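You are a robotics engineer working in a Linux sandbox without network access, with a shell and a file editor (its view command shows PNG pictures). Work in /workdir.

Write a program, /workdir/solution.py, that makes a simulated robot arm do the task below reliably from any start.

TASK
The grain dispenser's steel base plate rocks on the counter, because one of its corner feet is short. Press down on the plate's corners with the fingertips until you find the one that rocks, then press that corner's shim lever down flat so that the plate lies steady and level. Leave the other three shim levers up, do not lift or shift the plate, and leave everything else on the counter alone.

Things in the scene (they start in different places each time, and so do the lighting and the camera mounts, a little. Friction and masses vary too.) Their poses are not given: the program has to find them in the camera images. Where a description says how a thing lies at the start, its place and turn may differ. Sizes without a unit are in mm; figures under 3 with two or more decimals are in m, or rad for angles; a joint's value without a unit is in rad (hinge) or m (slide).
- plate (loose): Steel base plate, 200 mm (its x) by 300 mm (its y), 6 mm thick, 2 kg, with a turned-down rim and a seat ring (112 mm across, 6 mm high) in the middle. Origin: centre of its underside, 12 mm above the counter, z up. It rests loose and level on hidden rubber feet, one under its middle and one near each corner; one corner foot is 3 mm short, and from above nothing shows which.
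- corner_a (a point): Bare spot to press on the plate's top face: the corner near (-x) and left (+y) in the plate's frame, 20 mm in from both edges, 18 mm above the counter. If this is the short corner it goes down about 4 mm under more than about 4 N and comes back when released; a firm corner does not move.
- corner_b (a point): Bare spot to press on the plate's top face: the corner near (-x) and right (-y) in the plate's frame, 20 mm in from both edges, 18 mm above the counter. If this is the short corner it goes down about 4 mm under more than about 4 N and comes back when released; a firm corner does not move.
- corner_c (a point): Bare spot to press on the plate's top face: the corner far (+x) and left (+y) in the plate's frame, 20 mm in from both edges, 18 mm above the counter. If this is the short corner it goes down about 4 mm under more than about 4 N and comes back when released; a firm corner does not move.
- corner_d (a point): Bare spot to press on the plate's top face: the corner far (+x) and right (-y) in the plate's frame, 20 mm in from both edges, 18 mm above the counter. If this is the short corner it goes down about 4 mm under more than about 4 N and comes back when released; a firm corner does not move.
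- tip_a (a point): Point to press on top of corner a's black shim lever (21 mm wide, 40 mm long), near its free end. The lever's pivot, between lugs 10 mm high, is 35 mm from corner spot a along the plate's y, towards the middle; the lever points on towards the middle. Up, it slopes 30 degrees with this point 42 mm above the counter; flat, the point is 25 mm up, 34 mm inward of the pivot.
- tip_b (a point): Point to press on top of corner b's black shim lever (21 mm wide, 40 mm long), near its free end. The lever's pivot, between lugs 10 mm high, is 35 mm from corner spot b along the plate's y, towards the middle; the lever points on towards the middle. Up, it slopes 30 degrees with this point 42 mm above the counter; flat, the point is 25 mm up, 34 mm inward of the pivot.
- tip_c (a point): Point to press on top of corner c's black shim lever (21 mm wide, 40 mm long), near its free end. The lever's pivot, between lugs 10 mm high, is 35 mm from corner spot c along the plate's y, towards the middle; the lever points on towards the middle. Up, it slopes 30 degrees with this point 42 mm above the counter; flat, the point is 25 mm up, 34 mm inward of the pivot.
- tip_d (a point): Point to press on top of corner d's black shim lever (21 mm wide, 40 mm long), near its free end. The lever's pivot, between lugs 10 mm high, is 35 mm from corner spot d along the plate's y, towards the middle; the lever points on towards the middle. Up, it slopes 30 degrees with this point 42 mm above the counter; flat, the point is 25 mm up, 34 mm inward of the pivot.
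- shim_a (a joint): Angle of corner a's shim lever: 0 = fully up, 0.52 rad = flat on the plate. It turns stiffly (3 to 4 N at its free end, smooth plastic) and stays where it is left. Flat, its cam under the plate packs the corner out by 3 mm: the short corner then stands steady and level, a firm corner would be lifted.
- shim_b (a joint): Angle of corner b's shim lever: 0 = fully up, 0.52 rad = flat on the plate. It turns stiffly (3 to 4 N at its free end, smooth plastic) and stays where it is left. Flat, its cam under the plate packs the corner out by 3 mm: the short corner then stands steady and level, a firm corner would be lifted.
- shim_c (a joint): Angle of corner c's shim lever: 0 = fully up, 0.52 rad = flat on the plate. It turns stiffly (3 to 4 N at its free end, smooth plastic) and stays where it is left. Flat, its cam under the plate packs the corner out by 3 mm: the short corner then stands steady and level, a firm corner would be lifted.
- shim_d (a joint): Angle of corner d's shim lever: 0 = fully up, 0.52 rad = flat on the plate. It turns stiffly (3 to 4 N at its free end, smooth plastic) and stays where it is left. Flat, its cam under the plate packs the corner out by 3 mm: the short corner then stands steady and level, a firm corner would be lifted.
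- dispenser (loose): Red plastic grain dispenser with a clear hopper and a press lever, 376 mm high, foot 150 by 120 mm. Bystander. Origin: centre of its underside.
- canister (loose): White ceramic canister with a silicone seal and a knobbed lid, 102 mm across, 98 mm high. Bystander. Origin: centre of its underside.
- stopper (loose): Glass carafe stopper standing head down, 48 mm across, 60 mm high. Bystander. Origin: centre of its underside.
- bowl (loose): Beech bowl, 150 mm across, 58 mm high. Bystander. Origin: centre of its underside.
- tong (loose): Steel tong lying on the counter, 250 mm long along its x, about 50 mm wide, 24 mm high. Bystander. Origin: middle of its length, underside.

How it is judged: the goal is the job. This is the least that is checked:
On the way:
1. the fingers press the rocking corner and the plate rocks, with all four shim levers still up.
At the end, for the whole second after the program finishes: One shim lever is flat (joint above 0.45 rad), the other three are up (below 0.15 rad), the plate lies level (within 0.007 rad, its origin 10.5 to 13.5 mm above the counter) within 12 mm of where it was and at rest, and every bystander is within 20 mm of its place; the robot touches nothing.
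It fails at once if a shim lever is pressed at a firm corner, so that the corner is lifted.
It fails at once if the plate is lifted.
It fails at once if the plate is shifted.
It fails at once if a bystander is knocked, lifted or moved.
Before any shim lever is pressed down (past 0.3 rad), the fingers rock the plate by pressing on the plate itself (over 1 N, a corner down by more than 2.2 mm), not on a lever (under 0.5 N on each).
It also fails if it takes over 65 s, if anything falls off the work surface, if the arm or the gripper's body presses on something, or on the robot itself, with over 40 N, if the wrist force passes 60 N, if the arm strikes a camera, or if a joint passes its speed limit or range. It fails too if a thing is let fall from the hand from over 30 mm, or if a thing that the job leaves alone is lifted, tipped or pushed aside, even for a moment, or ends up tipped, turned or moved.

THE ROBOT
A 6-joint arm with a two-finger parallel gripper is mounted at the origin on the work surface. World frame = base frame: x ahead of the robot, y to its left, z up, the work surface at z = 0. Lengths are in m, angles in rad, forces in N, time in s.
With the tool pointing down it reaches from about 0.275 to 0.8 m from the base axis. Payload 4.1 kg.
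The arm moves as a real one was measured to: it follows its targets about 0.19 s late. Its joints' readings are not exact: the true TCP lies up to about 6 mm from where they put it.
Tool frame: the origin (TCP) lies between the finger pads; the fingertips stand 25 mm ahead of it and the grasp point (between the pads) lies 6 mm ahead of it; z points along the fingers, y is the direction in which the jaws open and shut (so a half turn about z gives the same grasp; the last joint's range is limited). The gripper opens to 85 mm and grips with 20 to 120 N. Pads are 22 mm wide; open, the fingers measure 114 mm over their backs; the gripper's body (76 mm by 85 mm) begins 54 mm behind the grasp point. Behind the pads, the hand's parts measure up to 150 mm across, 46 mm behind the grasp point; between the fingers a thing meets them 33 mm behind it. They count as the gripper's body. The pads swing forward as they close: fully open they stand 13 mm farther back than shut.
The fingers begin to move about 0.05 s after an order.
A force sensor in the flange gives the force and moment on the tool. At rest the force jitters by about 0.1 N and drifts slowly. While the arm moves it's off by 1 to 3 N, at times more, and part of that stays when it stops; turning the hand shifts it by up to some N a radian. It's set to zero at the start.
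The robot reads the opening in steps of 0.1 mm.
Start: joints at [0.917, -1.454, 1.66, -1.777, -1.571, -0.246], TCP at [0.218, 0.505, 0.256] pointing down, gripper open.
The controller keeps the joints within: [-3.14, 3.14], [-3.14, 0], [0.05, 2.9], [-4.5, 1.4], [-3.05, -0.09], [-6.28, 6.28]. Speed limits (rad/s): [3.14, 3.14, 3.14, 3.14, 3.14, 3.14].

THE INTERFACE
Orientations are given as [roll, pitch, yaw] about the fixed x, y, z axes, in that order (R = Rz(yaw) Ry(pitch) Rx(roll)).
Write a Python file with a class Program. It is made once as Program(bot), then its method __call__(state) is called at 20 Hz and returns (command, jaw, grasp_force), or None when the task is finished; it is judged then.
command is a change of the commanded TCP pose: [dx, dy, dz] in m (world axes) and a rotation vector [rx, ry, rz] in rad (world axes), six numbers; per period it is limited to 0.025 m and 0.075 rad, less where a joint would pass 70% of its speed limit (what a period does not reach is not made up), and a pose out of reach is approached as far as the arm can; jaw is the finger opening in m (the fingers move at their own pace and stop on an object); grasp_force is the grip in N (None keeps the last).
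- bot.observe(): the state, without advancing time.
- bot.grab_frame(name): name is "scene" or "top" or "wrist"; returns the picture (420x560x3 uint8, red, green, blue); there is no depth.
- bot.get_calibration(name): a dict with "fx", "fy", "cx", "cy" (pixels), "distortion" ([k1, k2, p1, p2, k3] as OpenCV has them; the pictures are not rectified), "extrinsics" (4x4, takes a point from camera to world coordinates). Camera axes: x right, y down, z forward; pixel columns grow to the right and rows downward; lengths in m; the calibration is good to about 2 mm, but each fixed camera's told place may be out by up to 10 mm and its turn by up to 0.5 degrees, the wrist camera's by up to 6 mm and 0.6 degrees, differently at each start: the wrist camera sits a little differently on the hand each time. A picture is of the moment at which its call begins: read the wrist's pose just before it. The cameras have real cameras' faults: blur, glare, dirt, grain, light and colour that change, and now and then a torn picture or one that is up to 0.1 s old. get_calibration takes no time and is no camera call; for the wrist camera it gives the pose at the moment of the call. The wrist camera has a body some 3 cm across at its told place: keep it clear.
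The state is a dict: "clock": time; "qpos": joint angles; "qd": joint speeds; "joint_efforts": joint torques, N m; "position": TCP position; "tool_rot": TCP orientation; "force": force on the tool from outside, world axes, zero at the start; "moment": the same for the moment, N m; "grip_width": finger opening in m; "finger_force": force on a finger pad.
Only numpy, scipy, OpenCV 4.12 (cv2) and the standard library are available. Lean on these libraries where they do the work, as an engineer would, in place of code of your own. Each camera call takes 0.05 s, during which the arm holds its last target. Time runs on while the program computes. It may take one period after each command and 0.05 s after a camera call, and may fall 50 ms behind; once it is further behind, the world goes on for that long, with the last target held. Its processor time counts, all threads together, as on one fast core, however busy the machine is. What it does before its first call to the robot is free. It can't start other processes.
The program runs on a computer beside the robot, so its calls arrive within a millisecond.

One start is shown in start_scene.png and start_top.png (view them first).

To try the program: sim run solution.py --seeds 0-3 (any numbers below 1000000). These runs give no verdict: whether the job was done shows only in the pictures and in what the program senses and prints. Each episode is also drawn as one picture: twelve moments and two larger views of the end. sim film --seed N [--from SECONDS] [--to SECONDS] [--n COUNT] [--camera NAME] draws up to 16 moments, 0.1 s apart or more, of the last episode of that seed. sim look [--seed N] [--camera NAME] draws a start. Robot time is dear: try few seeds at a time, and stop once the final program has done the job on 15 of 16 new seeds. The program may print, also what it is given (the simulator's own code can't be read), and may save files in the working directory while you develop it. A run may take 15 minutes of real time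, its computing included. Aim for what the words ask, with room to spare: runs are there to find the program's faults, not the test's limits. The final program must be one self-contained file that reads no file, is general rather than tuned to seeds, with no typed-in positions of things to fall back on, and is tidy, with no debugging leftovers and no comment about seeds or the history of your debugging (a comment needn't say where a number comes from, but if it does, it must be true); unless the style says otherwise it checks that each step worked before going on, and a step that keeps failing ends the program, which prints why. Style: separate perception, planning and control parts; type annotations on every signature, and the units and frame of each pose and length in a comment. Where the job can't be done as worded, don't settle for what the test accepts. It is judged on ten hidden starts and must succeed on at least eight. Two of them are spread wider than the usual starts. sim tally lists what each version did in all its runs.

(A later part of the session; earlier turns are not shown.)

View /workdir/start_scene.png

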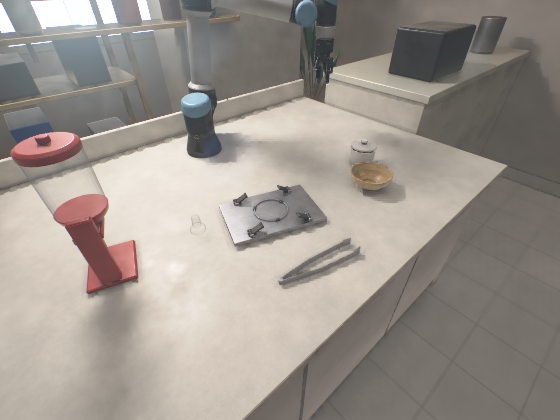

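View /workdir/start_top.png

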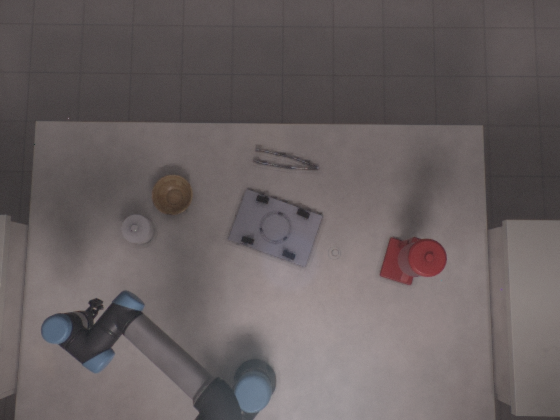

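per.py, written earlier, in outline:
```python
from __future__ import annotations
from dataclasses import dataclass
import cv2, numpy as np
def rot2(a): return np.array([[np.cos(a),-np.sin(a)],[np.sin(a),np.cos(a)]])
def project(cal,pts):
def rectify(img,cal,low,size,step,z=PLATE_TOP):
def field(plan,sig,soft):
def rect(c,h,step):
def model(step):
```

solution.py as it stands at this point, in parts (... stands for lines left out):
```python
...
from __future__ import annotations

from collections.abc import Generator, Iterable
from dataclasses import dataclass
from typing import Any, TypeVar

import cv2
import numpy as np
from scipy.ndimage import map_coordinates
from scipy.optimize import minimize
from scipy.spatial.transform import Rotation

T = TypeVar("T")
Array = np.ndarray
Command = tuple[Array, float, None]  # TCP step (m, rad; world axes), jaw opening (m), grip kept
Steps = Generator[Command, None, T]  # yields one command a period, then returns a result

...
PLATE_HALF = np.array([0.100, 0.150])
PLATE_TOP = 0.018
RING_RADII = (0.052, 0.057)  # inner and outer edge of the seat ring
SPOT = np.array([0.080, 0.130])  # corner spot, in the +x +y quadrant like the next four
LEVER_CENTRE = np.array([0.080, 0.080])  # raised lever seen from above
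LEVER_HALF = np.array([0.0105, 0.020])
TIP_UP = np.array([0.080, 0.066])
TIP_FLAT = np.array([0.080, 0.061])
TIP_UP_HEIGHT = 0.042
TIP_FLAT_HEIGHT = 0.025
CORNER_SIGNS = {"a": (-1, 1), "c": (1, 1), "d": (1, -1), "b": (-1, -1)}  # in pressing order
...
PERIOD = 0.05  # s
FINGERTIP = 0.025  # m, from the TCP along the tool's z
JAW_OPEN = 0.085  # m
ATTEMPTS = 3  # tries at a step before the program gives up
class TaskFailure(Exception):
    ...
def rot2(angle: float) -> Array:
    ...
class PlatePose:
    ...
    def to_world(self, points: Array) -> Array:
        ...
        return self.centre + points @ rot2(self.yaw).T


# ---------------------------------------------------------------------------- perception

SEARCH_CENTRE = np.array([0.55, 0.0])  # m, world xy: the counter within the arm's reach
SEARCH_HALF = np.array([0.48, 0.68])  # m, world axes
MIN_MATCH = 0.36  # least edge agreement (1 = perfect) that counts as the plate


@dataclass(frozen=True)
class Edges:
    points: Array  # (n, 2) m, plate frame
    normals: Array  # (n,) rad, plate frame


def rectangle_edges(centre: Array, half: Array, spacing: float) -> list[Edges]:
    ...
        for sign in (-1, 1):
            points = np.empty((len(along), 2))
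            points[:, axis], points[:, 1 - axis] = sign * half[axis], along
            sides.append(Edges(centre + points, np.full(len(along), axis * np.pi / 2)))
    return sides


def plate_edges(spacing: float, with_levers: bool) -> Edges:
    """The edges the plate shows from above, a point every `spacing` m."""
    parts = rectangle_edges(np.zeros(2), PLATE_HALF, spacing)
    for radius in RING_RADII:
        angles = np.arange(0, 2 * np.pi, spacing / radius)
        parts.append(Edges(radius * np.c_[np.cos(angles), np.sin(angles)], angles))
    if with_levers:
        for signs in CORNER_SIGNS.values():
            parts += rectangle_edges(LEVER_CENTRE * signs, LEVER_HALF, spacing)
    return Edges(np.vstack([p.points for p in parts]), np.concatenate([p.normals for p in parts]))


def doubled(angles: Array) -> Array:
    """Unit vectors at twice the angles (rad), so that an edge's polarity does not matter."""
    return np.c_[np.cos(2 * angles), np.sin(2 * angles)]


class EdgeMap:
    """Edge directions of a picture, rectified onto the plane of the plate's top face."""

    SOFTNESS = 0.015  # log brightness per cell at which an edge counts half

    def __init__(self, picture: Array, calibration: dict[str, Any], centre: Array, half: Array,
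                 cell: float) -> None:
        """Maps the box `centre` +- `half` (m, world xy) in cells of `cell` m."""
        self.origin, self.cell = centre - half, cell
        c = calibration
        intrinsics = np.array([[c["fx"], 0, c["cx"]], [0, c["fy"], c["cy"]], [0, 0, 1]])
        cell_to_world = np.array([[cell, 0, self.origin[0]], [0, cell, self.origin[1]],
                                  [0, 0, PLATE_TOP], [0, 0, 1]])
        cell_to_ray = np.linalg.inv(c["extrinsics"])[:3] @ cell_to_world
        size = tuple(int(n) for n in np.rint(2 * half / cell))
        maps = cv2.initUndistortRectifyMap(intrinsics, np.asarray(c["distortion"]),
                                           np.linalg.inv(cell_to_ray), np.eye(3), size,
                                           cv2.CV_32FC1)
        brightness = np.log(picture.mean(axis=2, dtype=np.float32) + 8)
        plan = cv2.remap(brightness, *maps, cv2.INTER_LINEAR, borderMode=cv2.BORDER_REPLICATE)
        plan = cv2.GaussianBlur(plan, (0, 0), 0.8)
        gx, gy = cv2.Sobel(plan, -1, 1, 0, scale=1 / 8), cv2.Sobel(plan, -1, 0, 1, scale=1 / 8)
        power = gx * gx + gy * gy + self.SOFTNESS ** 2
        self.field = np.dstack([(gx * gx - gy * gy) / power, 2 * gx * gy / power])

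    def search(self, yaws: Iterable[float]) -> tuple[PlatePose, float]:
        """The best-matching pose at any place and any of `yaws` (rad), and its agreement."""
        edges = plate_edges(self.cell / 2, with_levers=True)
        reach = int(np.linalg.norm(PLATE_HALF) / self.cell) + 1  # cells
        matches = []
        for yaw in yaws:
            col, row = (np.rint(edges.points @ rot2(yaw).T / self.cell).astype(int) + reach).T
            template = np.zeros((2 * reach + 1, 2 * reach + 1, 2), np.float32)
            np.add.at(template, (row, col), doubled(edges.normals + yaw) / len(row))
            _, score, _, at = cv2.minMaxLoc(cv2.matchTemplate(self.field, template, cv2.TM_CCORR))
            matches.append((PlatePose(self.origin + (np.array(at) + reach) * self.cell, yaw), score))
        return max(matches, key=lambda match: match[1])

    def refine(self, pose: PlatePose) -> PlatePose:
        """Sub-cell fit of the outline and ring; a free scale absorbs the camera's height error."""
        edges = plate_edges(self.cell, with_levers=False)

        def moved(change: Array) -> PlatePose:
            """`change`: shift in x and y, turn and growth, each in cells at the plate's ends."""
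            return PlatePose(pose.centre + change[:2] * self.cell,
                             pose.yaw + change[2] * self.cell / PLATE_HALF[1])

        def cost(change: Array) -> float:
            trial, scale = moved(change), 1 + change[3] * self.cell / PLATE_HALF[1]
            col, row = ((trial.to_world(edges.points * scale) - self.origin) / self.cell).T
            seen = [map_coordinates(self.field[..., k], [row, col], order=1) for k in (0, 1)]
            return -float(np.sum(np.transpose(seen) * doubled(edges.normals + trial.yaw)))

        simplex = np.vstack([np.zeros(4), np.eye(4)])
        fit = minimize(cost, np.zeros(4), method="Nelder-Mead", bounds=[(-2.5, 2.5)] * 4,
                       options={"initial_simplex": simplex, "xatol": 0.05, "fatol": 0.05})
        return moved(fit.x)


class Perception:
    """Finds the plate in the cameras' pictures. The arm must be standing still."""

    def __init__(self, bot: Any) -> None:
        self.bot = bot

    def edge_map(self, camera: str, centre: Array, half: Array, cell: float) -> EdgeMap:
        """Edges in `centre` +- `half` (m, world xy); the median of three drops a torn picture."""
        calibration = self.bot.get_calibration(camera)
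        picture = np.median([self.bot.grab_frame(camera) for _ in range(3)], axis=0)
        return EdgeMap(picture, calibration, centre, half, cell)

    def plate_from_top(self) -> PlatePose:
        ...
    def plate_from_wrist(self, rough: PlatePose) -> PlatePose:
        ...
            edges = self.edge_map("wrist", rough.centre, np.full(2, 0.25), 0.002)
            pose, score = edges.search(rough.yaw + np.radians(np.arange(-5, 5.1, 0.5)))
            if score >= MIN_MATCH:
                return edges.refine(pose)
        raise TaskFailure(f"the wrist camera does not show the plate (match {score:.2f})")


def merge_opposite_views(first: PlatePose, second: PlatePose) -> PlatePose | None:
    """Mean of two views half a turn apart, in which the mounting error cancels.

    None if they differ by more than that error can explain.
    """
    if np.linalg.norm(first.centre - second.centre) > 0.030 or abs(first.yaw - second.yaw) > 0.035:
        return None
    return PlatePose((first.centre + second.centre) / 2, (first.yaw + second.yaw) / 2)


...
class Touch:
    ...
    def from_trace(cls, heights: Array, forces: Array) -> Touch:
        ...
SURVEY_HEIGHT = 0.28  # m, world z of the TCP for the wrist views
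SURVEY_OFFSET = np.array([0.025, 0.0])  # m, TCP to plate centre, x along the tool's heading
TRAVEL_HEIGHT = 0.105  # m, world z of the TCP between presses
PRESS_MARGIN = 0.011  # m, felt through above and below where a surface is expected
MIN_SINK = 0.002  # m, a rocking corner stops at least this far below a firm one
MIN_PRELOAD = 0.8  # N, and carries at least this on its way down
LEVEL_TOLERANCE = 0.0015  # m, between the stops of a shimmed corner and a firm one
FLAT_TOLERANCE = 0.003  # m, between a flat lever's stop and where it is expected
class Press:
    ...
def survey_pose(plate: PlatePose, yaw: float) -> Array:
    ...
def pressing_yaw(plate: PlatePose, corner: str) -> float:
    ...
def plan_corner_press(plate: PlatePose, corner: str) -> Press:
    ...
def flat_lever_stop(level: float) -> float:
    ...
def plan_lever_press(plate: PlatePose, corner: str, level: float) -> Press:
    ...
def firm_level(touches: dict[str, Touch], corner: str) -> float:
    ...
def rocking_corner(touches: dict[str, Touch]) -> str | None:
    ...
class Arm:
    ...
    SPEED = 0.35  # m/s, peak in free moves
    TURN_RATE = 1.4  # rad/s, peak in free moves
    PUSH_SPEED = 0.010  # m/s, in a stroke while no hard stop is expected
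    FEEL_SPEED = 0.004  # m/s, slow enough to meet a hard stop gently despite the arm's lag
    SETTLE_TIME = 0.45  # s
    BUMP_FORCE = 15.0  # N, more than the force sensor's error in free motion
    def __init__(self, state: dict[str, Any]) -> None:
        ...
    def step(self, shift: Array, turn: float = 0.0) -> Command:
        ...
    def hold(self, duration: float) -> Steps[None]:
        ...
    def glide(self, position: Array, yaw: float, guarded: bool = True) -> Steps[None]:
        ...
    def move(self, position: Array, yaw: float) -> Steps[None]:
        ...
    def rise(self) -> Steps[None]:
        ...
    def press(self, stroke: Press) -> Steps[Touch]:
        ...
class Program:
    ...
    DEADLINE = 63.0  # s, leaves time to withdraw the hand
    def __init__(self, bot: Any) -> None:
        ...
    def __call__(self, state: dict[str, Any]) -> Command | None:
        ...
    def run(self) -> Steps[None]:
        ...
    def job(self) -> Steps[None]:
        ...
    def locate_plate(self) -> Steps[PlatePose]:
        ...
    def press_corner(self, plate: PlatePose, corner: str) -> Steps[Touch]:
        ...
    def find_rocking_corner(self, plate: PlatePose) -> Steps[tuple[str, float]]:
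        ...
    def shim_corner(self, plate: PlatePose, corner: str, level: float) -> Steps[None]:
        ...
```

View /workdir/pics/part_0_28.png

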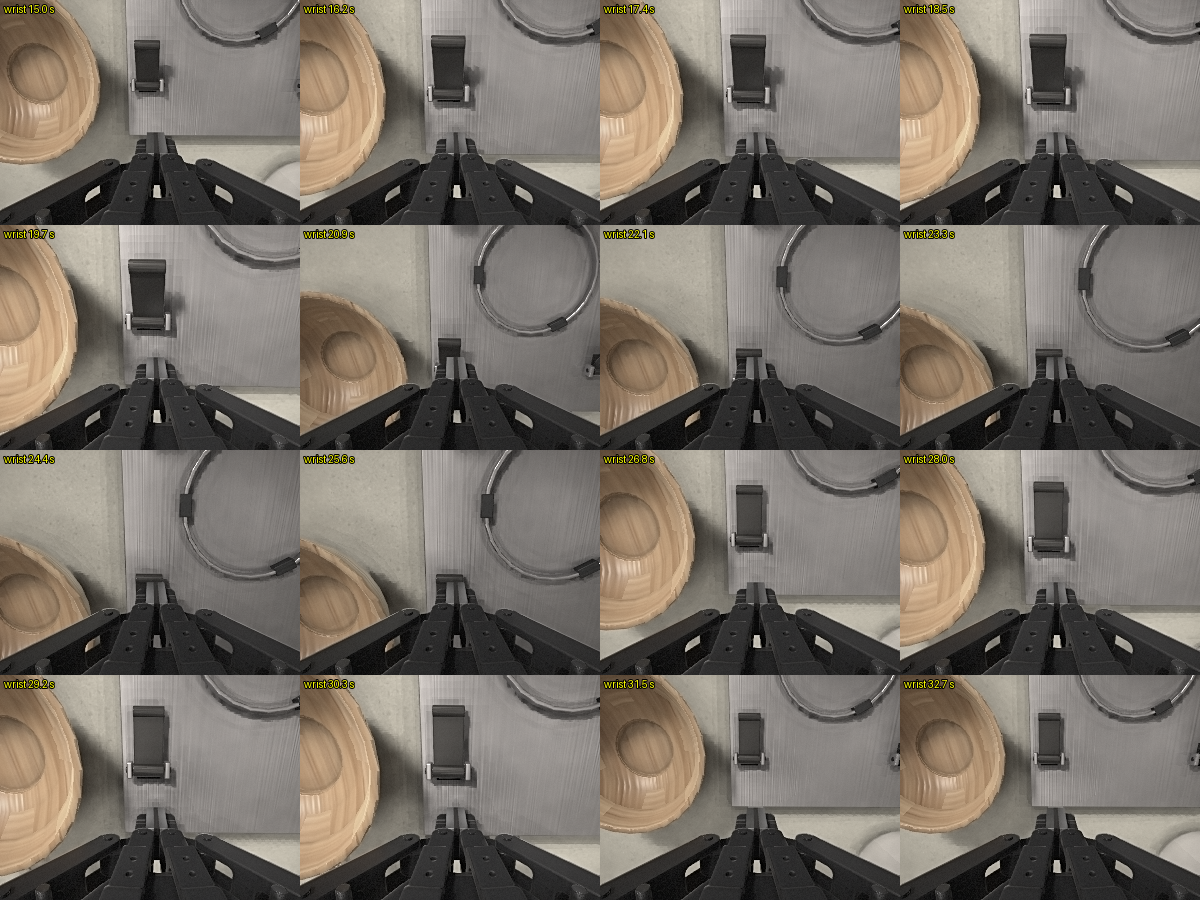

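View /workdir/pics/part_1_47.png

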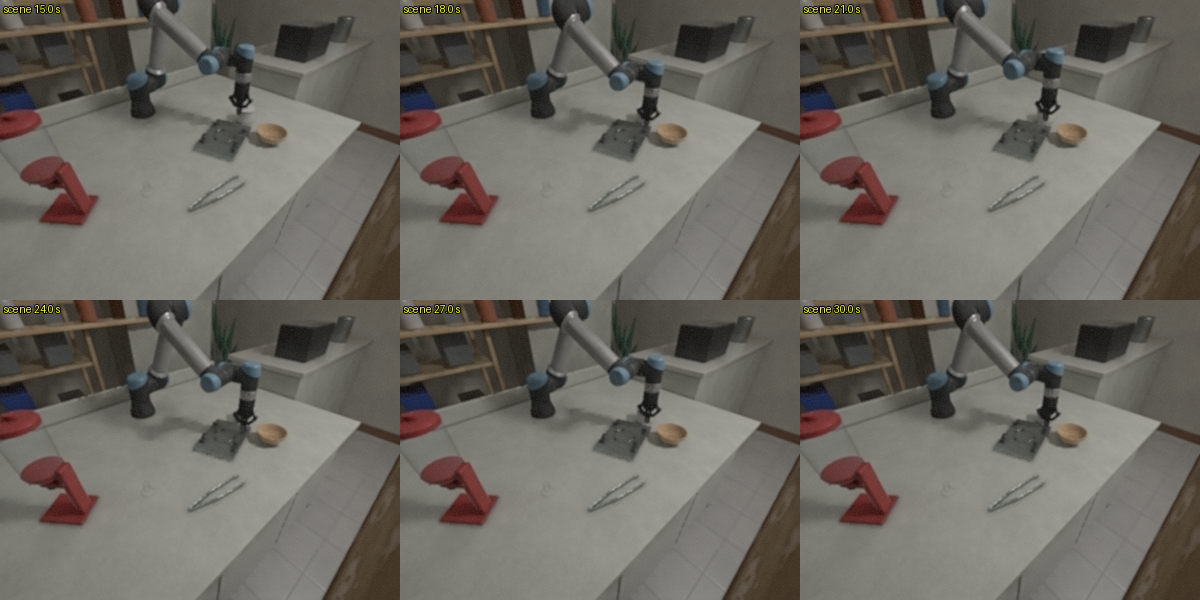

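```bash
cd /workdir; cat > t5.py <<'E'
from solution import *
import per,pickle,glob
out=[]
for f in ['data/s568_194.pkl','data/s576_-66.pkl','data/s540_154.pkl']:
    rec,log,(c,y)=pickle.load(open(f,'rb'))
    for r in rec[1:3]:
        img=np.median(r[3],0)
        e=EdgeMap(img,r[2],c,np.full(2,.25),.002);p,s=e.search(y+np.radians(np.arange(-5,5.1,.5)));q=e.refine(p)
        low=q.centre-[.15,.19];pl=per.rectify(img.astype(np.uint8),r[2],low,(600,760),.0005)[0][...,::-1].copy()
        pl=cv2.convertScaleAbs(pl,alpha=140/pl.mean())
        for pt in (q.to_world(plate_edges(.008,True).points)-low)/.0005: cv2.circle(pl,tuple(np.rint(pt).astype(int)),1,(0,255,0),-1)
        out.append(pl)
cv2.imwrite('m.png',np.vstack([np.hstack(out[0::2]),np.hstack(out[1::2])]))
E
python3 t5.py
```

View /workdir/m.png

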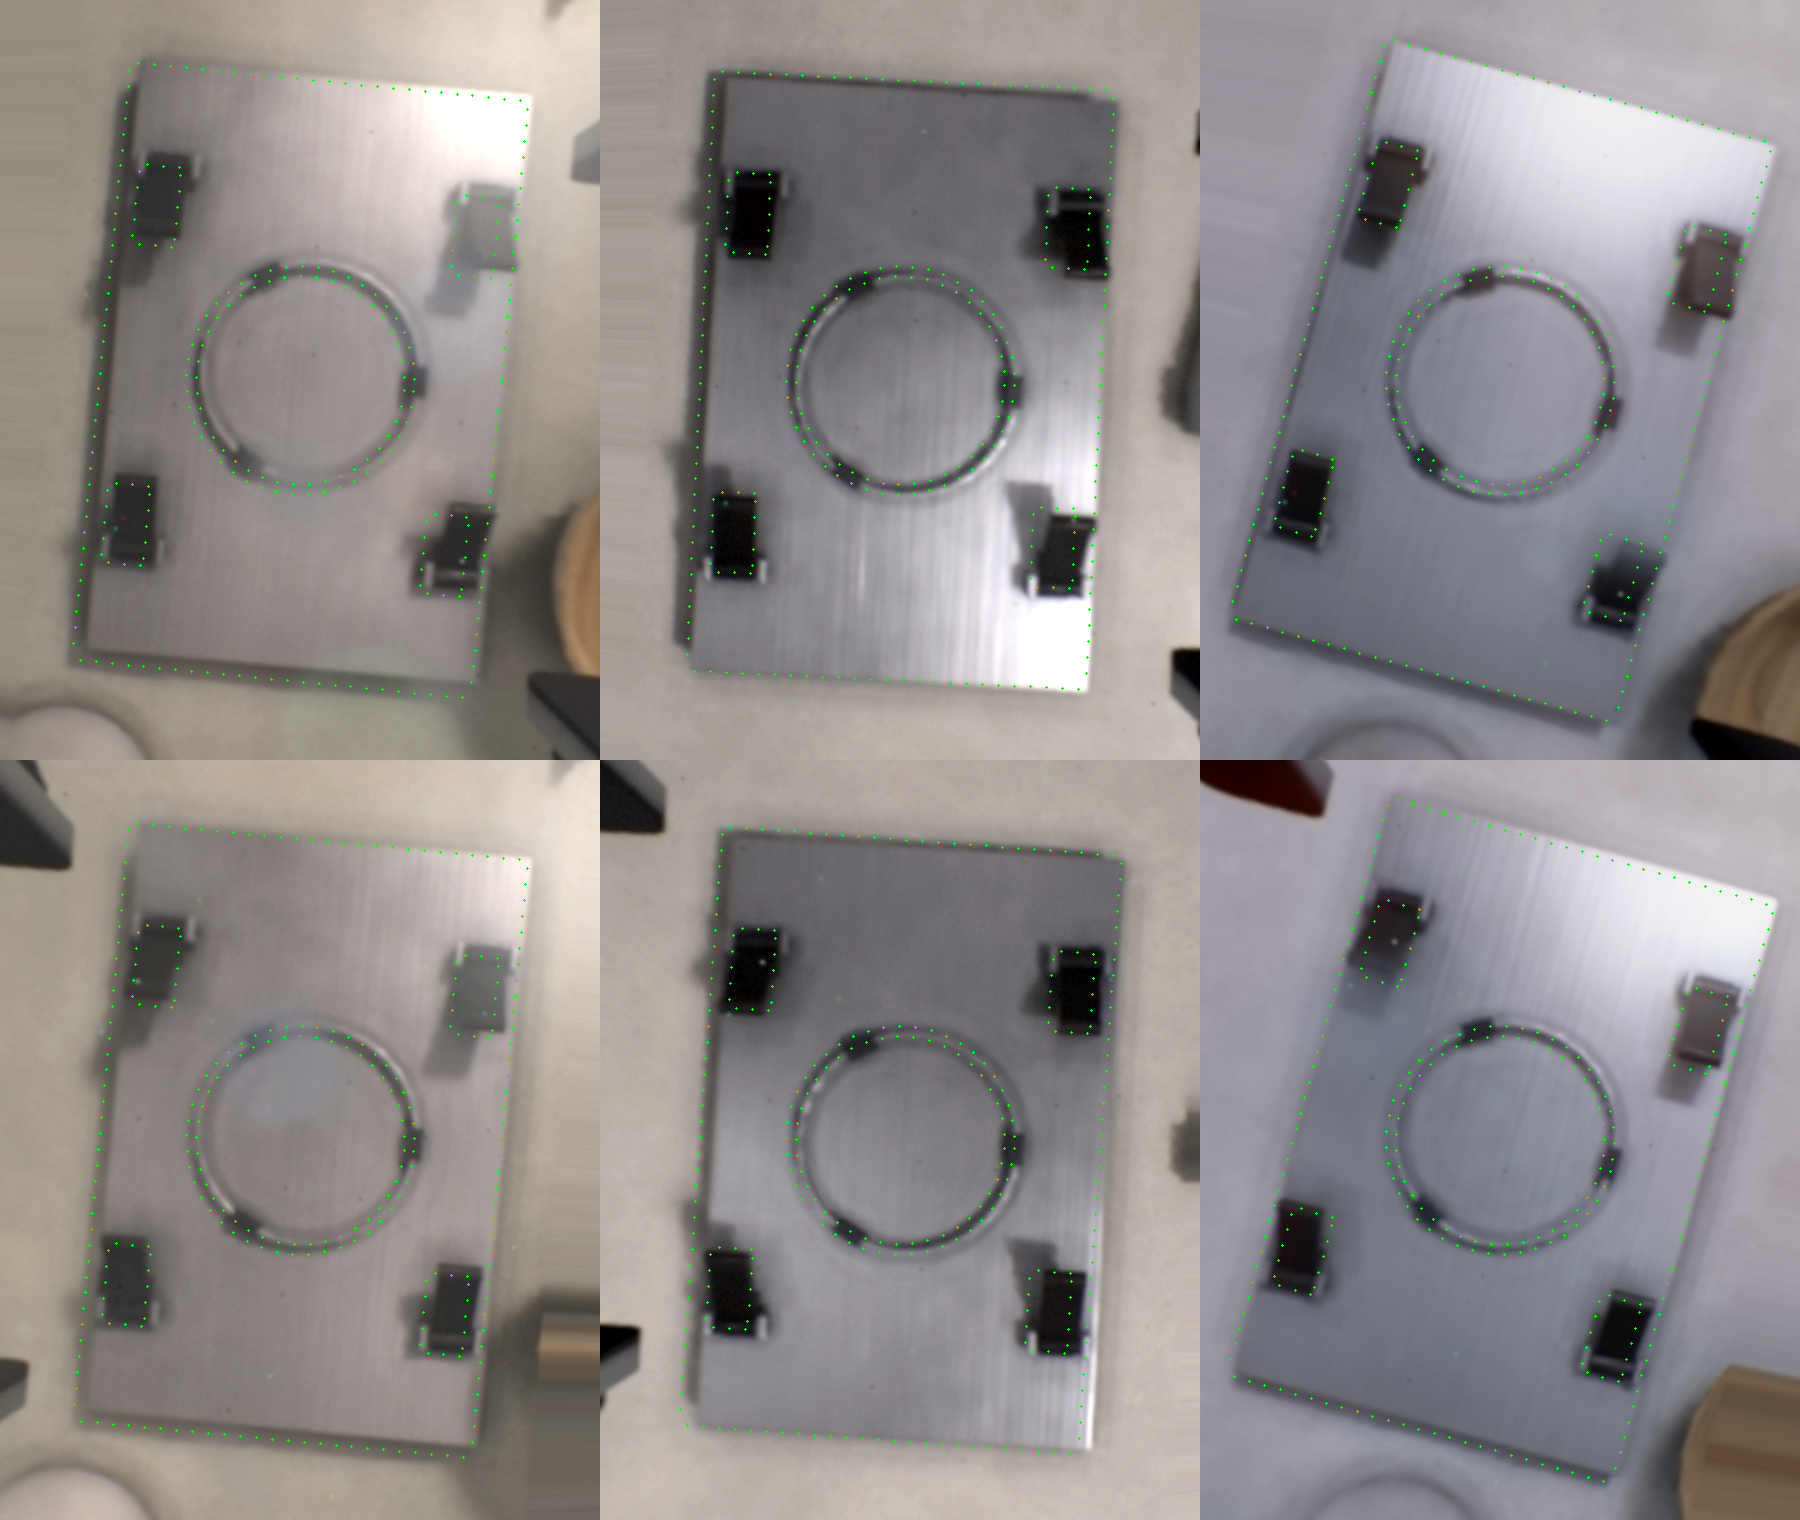

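```bash
cd /workdir; cat > t6.py <<'E'
from solution import *
import per,pickle,glob
rows=[]
for f in sorted(glob.glob('data/s*')):
    rec,log,(c,y)=pickle.load(open(f,'rb'))
    for r in rec[1:3]:
        img=np.median(r[3],0)
        e=EdgeMap(img,r[2],c,np.full(2,.25),.002);p,s=e.search(y+np.radians(np.arange(-5,5.1,.5)));q=e.refine(p)
        G=np.log(img.mean(2)+8).astype(np.float32);row=[]
        for side in rectangle_edges(np.zeros(2),PLATE_HALF,.001):
            n=np.array([np.cos(side.normals[0]),np.sin(side.normals[0])]);n*=np.sign(side.points[0]@n)
            d=np.arange(-12,12.1,.5)*1e-3
            P=q.to_world(side.points[:,None]+d[None,:,None]*n)
            uv=per.project(r[2],np.dstack([P,np.full(P.shape[:2],.018)])).astype(np.float32)
            S=cv2.remap(G,uv[...,0],uv[...,1],cv2.INTER_CUBIC)
            S=cv2.blur(S,(1,7))
            g=np.abs(np.gradient(S,axis=1))*2
            g=(g/(g+.08)).mean(0)
            t=cv2.resize(np.clip((S-S.mean())*250+128,0,255).astype(np.uint8),(196,180));t=cv2.cvtColor(t,8)
            cv2.polylines(t,[np.c_[np.arange(49)*4+2,178-g*250].astype(np.int32)],False,(0,255,0));cv2.line(t,(98,0),(98,180),(0,0,255))
            row.append(cv2.copyMakeBorder(t,2,2,2,2,0))
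        rows.append(np.hstack(row))
cv2.imwrite('m.png',np.vstack([np.hstack(rows[i:i+2]) for i in range(0,16,2)]))
E
python3 t6.py
```

View /workdir/m.png

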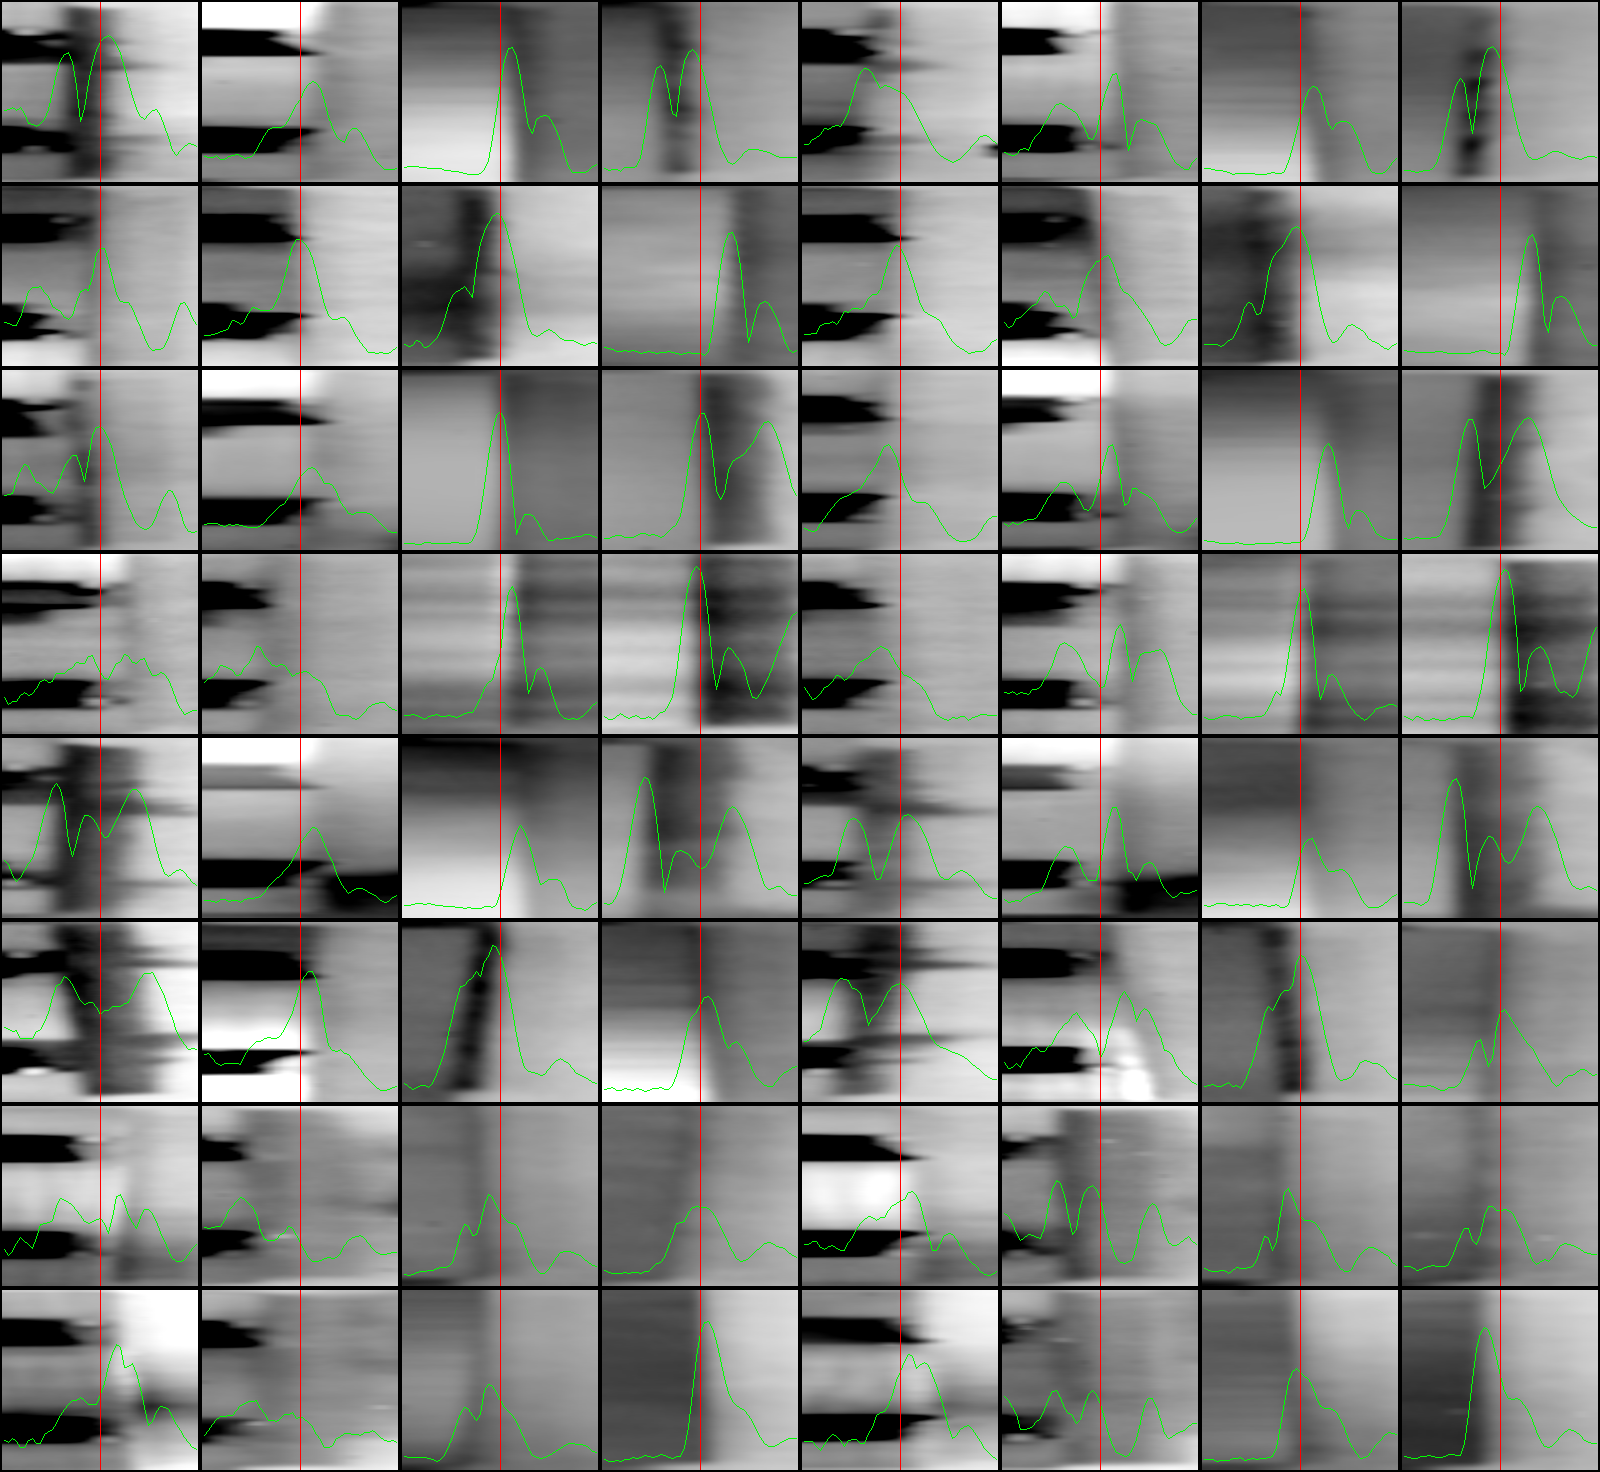

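```bash
cd /workdir; cat > t7.py <<'E'
from solution import *
import per,pickle,glob,time
from scipy.optimize import differential_evolution
D=[];tiles=[]
for f in sorted(glob.glob('data/s*')):
    rec,log,(c,y)=pickle.load(open(f,'rb'))
    for r in rec[1:3]:
        img=np.median(r[3],0)
        e=EdgeMap(img,r[2],c,np.full(2,.25),.002);p,s=e.search(y+np.radians(np.arange(-5,5.1,.5)));q=e.refine(p)
        low=q.centre-.08;pl=per.rectify(img.astype(np.float32),r[2],low,(320,320),.0005,.023)[0].mean(2);L=np.log(pl+8)
        best=[]
        for dy in np.radians(np.arange(-3,3.1,1)):
            Tm=np.zeros((280,280),np.float32)
            for k in range(3):
                a=q.yaw+dy+k*2*np.pi/3;cc=140+2*54.5*np.array([np.cos(a),np.sin(a)])
                cv2.fillConvexPoly(Tm,np.rint(cv2.boxPoints((tuple(cc),(32,42),np.degrees(a)))*16).astype(np.int32),.44,shift=4)
                cv2.fillConvexPoly(Tm,np.rint(cv2.boxPoints((tuple(cc),(20,28),np.degrees(a)))*16).astype(np.int32),-.62,shift=4)
            _,v,_,at=cv2.minMaxLoc(cv2.matchTemplate(L,Tm,cv2.TM_CCORR));best.append((v,at))
        gt=low+(np.array(max(best)[1])+140)*.0005
        t=cv2.cvtColor(cv2.convertScaleAbs(pl,alpha=140/pl.mean()),8)
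        for rr in(102,116):cv2.circle(t,tuple(np.rint((gt-low)/.0005).astype(int)),rr,(0,255,0))
        tiles.append(t);D.append((img,r[2],p,q,gt))
cv2.imwrite('m.png',np.vstack([np.hstack(tiles[i:i+4]) for i in range(0,16,4)]))
def rep(n,E):
    E=np.array(E)*1e3;m=np.linalg.norm((E[0::2]+E[1::2])/2,axis=1);print(n,m.round(1),m.mean().round(2))
rep('search',[d[2].centre-d[4] for d in D]);rep('refine',[d[3].centre-d[4] for d in D])
for soft in(.015,.04,.1):
  for cell in(.001,.0015):
    E=[];t=time.time()
    for img,cal,p,q,gt in D:
        EdgeMap.SOFTNESS=soft
        e=EdgeMap(img,cal,p.centre,np.full(2,.195),cell);u,s=e.search(p.yaw+np.radians(np.arange(-1.5,1.6,.5)));E.append((u.centre-gt,e.refine(u).centre-gt))
    rep(f'{soft} {cell} s',[x[0] for x in E]);rep(f'{soft} {cell} r {(time.time()-t)/16:.2f}',[x[1] for x in E])
E
python3 t7.py
```

View /workdir/m.png

```text
search [3.2 2.1 2.4 1.4 1.6 2.3 1.8 3.4] 2.28
refine [3.4 3.  2.1 0.9 3.  3.2 2.5 3.1] 2.64
0.015 0.001 s [3.  1.2 2.7 1.7 1.6 1.7 0.5 2.7] 1.88
0.015 0.001 r 0.07 [3.1 2.1 2.5 0.9 2.1 2.  0.5 2.6] 1.98
0.015 0.0015 s [2.9 1.4 1.  3.  1.8 1.4 0.8 3.5] 1.99
0.015 0.0015 r 0.05 [3.4 3.  1.6 2.9 2.5 1.2 0.6 3.6] 2.34
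0.04 0.001 s [2.4 2.1 1.4 1.2 1.3 2.  0.5 0.8] 1.47
0.04 0.001 r 0.08 [2.6 2.3 1.6 1.3 2.  2.2 0.5 0.9] 1.66
0.04 0.0015 s [2.9 2.1 0.9 1.4 1.8 3.3 0.4 2.7] 1.94
0.04 0.0015 r 0.05 [2.9 2.3 1.6 1.1 3.3 2.9 0.5 2.8] 2.19
0.1 0.001 s [2.4 2.6 0.9 1.4 1.6 2.9 1.5 0.5] 1.72
0.1 0.001 r 0.07 [2.2 2.1 1.5 1.7 0.7 2.9 2.3 0.8] 1.78
0.1 0.0015 s [2.2 2.8 0.9 1.2 1.4 2.  2.3 2.5] 1.93
0.1 0.0015 r 0.05 [2.6 2.  1.6 1.3 0.5 2.4 2.4 2.9] 1.95
```

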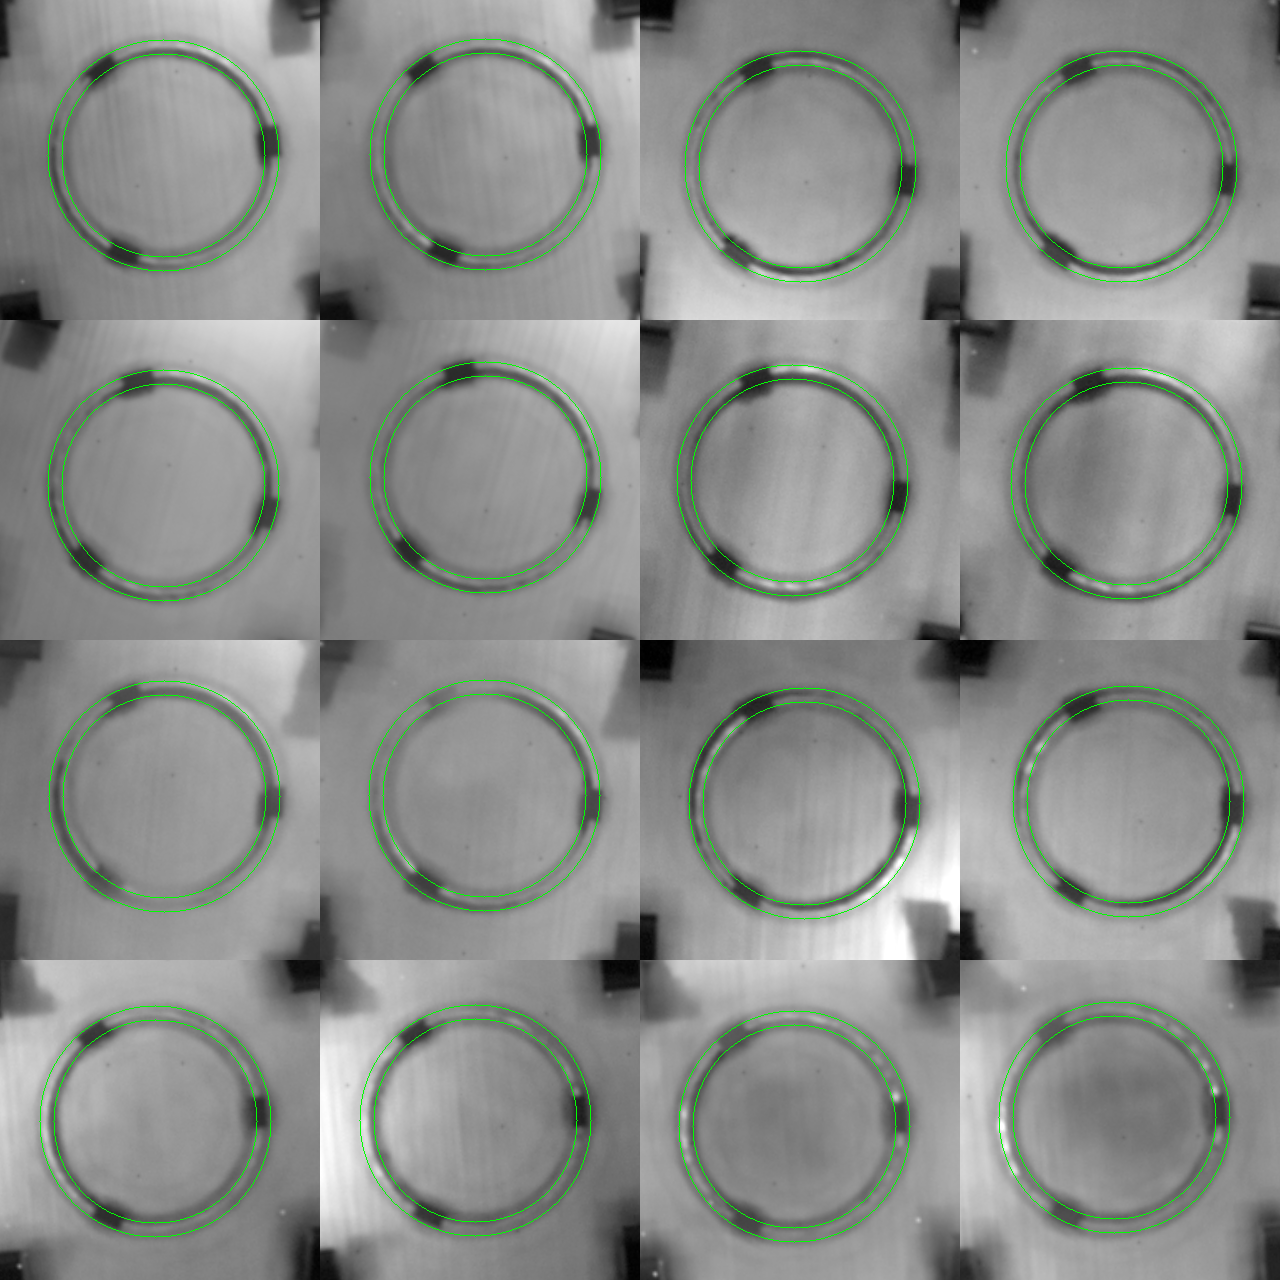

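```bash
cd /workdir; cat > t8.py <<'E'
from solution import *
import per,pickle,glob
cal=pickle.load(open(sorted(glob.glob('data/p*'))[0],'rb'))[0][2]
def seg(p,a,b):
    t=np.clip((p-a)@(b-a)/((b-a)@(b-a)),0,1);return np.linalg.norm(p-a-t*(b-a))
def clear(pl,d):
    o=[]
    for k in 'bd':
        p=pl.to_world(SPOT*CORNER_SIGNS[k]);q=np.arctan2(p[1],p[0])-np.arcsin(.1333/np.linalg.norm(p));u=np.array([np.cos(q),np.sin(q)]);v=np.array([u[1],-u[0]])
        w2=p-.1*u;w1=w2+.1333*v
        o+=[seg(d,p,w2)-.045,seg(d,w2,w1+.02*v)-.045,seg(d,w1,w1-.15*u)-.045]
    return min(o)-.065
R=[];tl=[]
for s in range(10,58):
    img=cv2.imread(f'tops/{s}.png')
    pl,_=EdgeMap(img.astype(float),cal,SEARCH_CENTRE,SEARCH_HALF,.004).search(np.radians(np.arange(-40,40,2.)))
    low=np.array([.2,-.8]);pn=per.rectify(img,cal,low,(150,150),.004,.36)[0];f=pn.astype(np.float32)+5
    m=(f[...,2]/f[...,1]>1.45).astype(np.float32)
    Tm=np.zeros((41,41),np.float32);cv2.circle(Tm,(20,20),18,-.6,-1);cv2.circle(Tm,(20,20),14,1,-1)
    at=np.array(cv2.minMaxLoc(cv2.filter2D(m,-1,Tm))[3]);d=low+at*.004
    cv2.circle(pn,tuple(at),14,(0,255,0));tl.append(pn)
    R.append([np.linalg.norm(pl.centre),np.arctan2(*pl.centre[::-1]),pl.yaw-np.arctan2(*pl.centre[::-1]),*d,clear(pl,d)])
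R=np.array(R);print(R.min(0).round(3),R.max(0).round(3),np.sort(R[:,-1])[:8].round(3))
cv2.imwrite('m.png',np.vstack([np.hstack(tl[i:i+8]) for i in range(0,24,8)]))
rng=np.random.default_rng(0)
for w in(1,1.3,1.6):
    mid=(R.min(0)+R.max(0))/2;h=np.ptp(R,axis=0)/2*w;C=[]
    for i in range(4000):
        r,b,y,dx,dy,_=mid+h*rng.uniform(-1,1,6);pl=PlatePose(r*np.array([np.cos(b),np.sin(b)]),y+b);d=np.array([dx,dy])
        if np.linalg.norm(np.maximum(np.abs((d-pl.centre)@rot2(pl.yaw))-PLATE_HALF,0))>.1:C.append(clear(pl,d))
    print(w,np.mean(np.array(C)<0),np.mean(np.array(C)<.02))
E
python3 t8.py
```

View /workdir/m.png

```text
[ 0.506 -0.309 -0.56   0.396 -0.584  0.036] [ 0.66   0.337  0.497  0.548 -0.396  0.364] [0.036 0.065 0.072 0.072 0.097 0.098 0.106 0.107]
1 0.0389545111837145 0.06810756471475245
1.3 0.04924044002095338 0.08067050811943426
1.6 0.06312925170068028 0.08653061224489796
```

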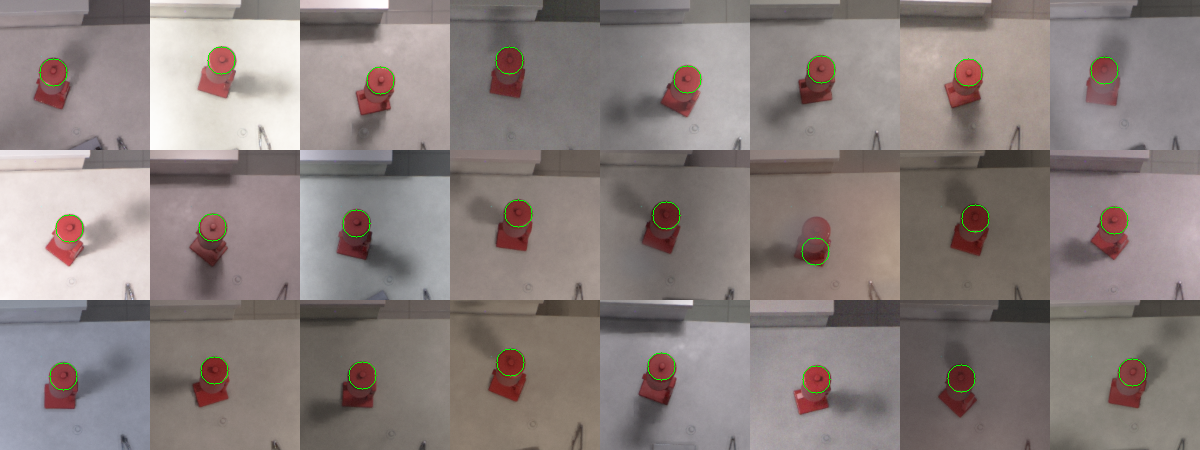

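```bash
cd /workdir; sed -i 's/^R=np.array(R);/R=np.array(R);print(np.sort(R[:,4]).round(2));R=R[R[:,4]<-.44];/' t8.py; python3 t8.py
python3 - <<'E'
import re
s=open('solution.py').read()
a=s.index('    def refine(');b=s.index('class Perception')
s=s[:a].rstrip()+'\n\n\n'+s[b:]
s=s.replace("from scipy.ndimage import map_coordinates\nfrom scipy.optimize import minimize\n","")
s=s.replace('def plate_edges(spacing: float, with_levers: bool)','def plate_edges(spacing: float)').replace(', with_levers=True','')
s=s.replace('''    if with_levers:
        for signs in CORNER_SIGNS.values():
            parts +=''','''    for signs in CORNER_SIGNS.values():
        parts +=''')
s=s.replace('''    SOFTNESS = 0.015  # log brightness per cell at which an edge counts half

''','')
s=s.replace('''                 cell: float) -> None:
        """Maps the box `centre` +- `half` (m, world xy) in cells of `cell` m."""''','''                 cell: float, softness: float) -> None:
        """Maps the box `centre` +- `half` (m, world xy) in cells of `cell` m.

        An edge whose log brightness changes by `softness` a cell counts half.
        """''').replace('self.SOFTNESS','softness')
a=s.index('    def edge_map(');b=s.index('def merge_opp')
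s=s[:a]+'''    def look(self, camera: str) -> tuple[Array, dict[str, Any]]:
        """A picture and its calibration; the median of three frames drops a torn one."""
        calibration = self.bot.get_calibration(camera)
        return np.median([self.bot.grab_frame(camera) for _ in range(3)], axis=0), calibration

    def plate_from_top(self) -> PlatePose:
        """Rough pose. The plate looks alike after half a turn, so either reading will do."""
        for _ in range(ATTEMPTS):
            edges = EdgeMap(*self.look("top"), SEARCH_CENTRE, SEARCH_HALF, 0.004, FAINT_EDGES)
            pose, score = edges.search(np.radians(np.arange(-90, 90, 2.0)))
            if score >= MIN_MATCH:
                return pose
        raise TaskFailure(f"the top camera does not show the plate (match {score:.2f})")

    def plate_from_wrist(self, rough: PlatePose) -> PlatePose:
        """Fine pose near the rough one, still carrying the wrist camera's mounting error."""
        for _ in range(ATTEMPTS):
            view = self.look("wrist")
            edges = EdgeMap(*view, rough.centre, np.full(2, 0.25), 0.002, FAINT_EDGES)
            pose, score = edges.search(rough.yaw + np.radians(np.arange(-5, 5.1, 0.5)))
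            if score >= MIN_MATCH:
                edges = EdgeMap(*view, pose.centre, np.full(2, 0.19), 0.001, SHARP_EDGES)
                return edges.search(pose.yaw + np.radians(np.arange(-1.5, 1.6, 0.25)))[0]
        raise TaskFailure(f"the wrist camera does not show the plate (match {score:.2f})")


'''+s[b:]
s=s.replace('''counts as the plate
''','''counts as the plate
FAINT_EDGES = 0.015  # edge softness for finding the plate in any light
SHARP_EDGES = 0.04  # edge softness for the last fit, which should pass over shadows
''')
open('solution.py','w').write(s)
E
```

```text
[-0.58 -0.57 -0.56 -0.56 -0.56 -0.56 -0.55 -0.55 -0.55 -0.55 -0.54 -0.54
 -0.54 -0.54 -0.54 -0.54 -0.53 -0.53 -0.53 -0.52 -0.52 -0.52 -0.52 -0.52
 -0.52 -0.52 -0.51 -0.51 -0.51 -0.51 -0.51 -0.51 -0.51 -0.5  -0.5  -0.5
 -0.5  -0.5  -0.49 -0.49 -0.49 -0.48 -0.48 -0.48 -0.48 -0.48 -0.46 -0.4 ]
[ 0.506 -0.309 -0.56   0.396 -0.584  0.036] [ 0.66   0.337  0.497  0.548 -0.464  0.364] [0.036 0.065 0.072 0.072 0.098 0.106 0.107 0.107]
1 0.00525 0.0155
1.3 0.022457734039868785 0.03860711582134747
1.6 0.03218271476771347 0.05761744095509992
```

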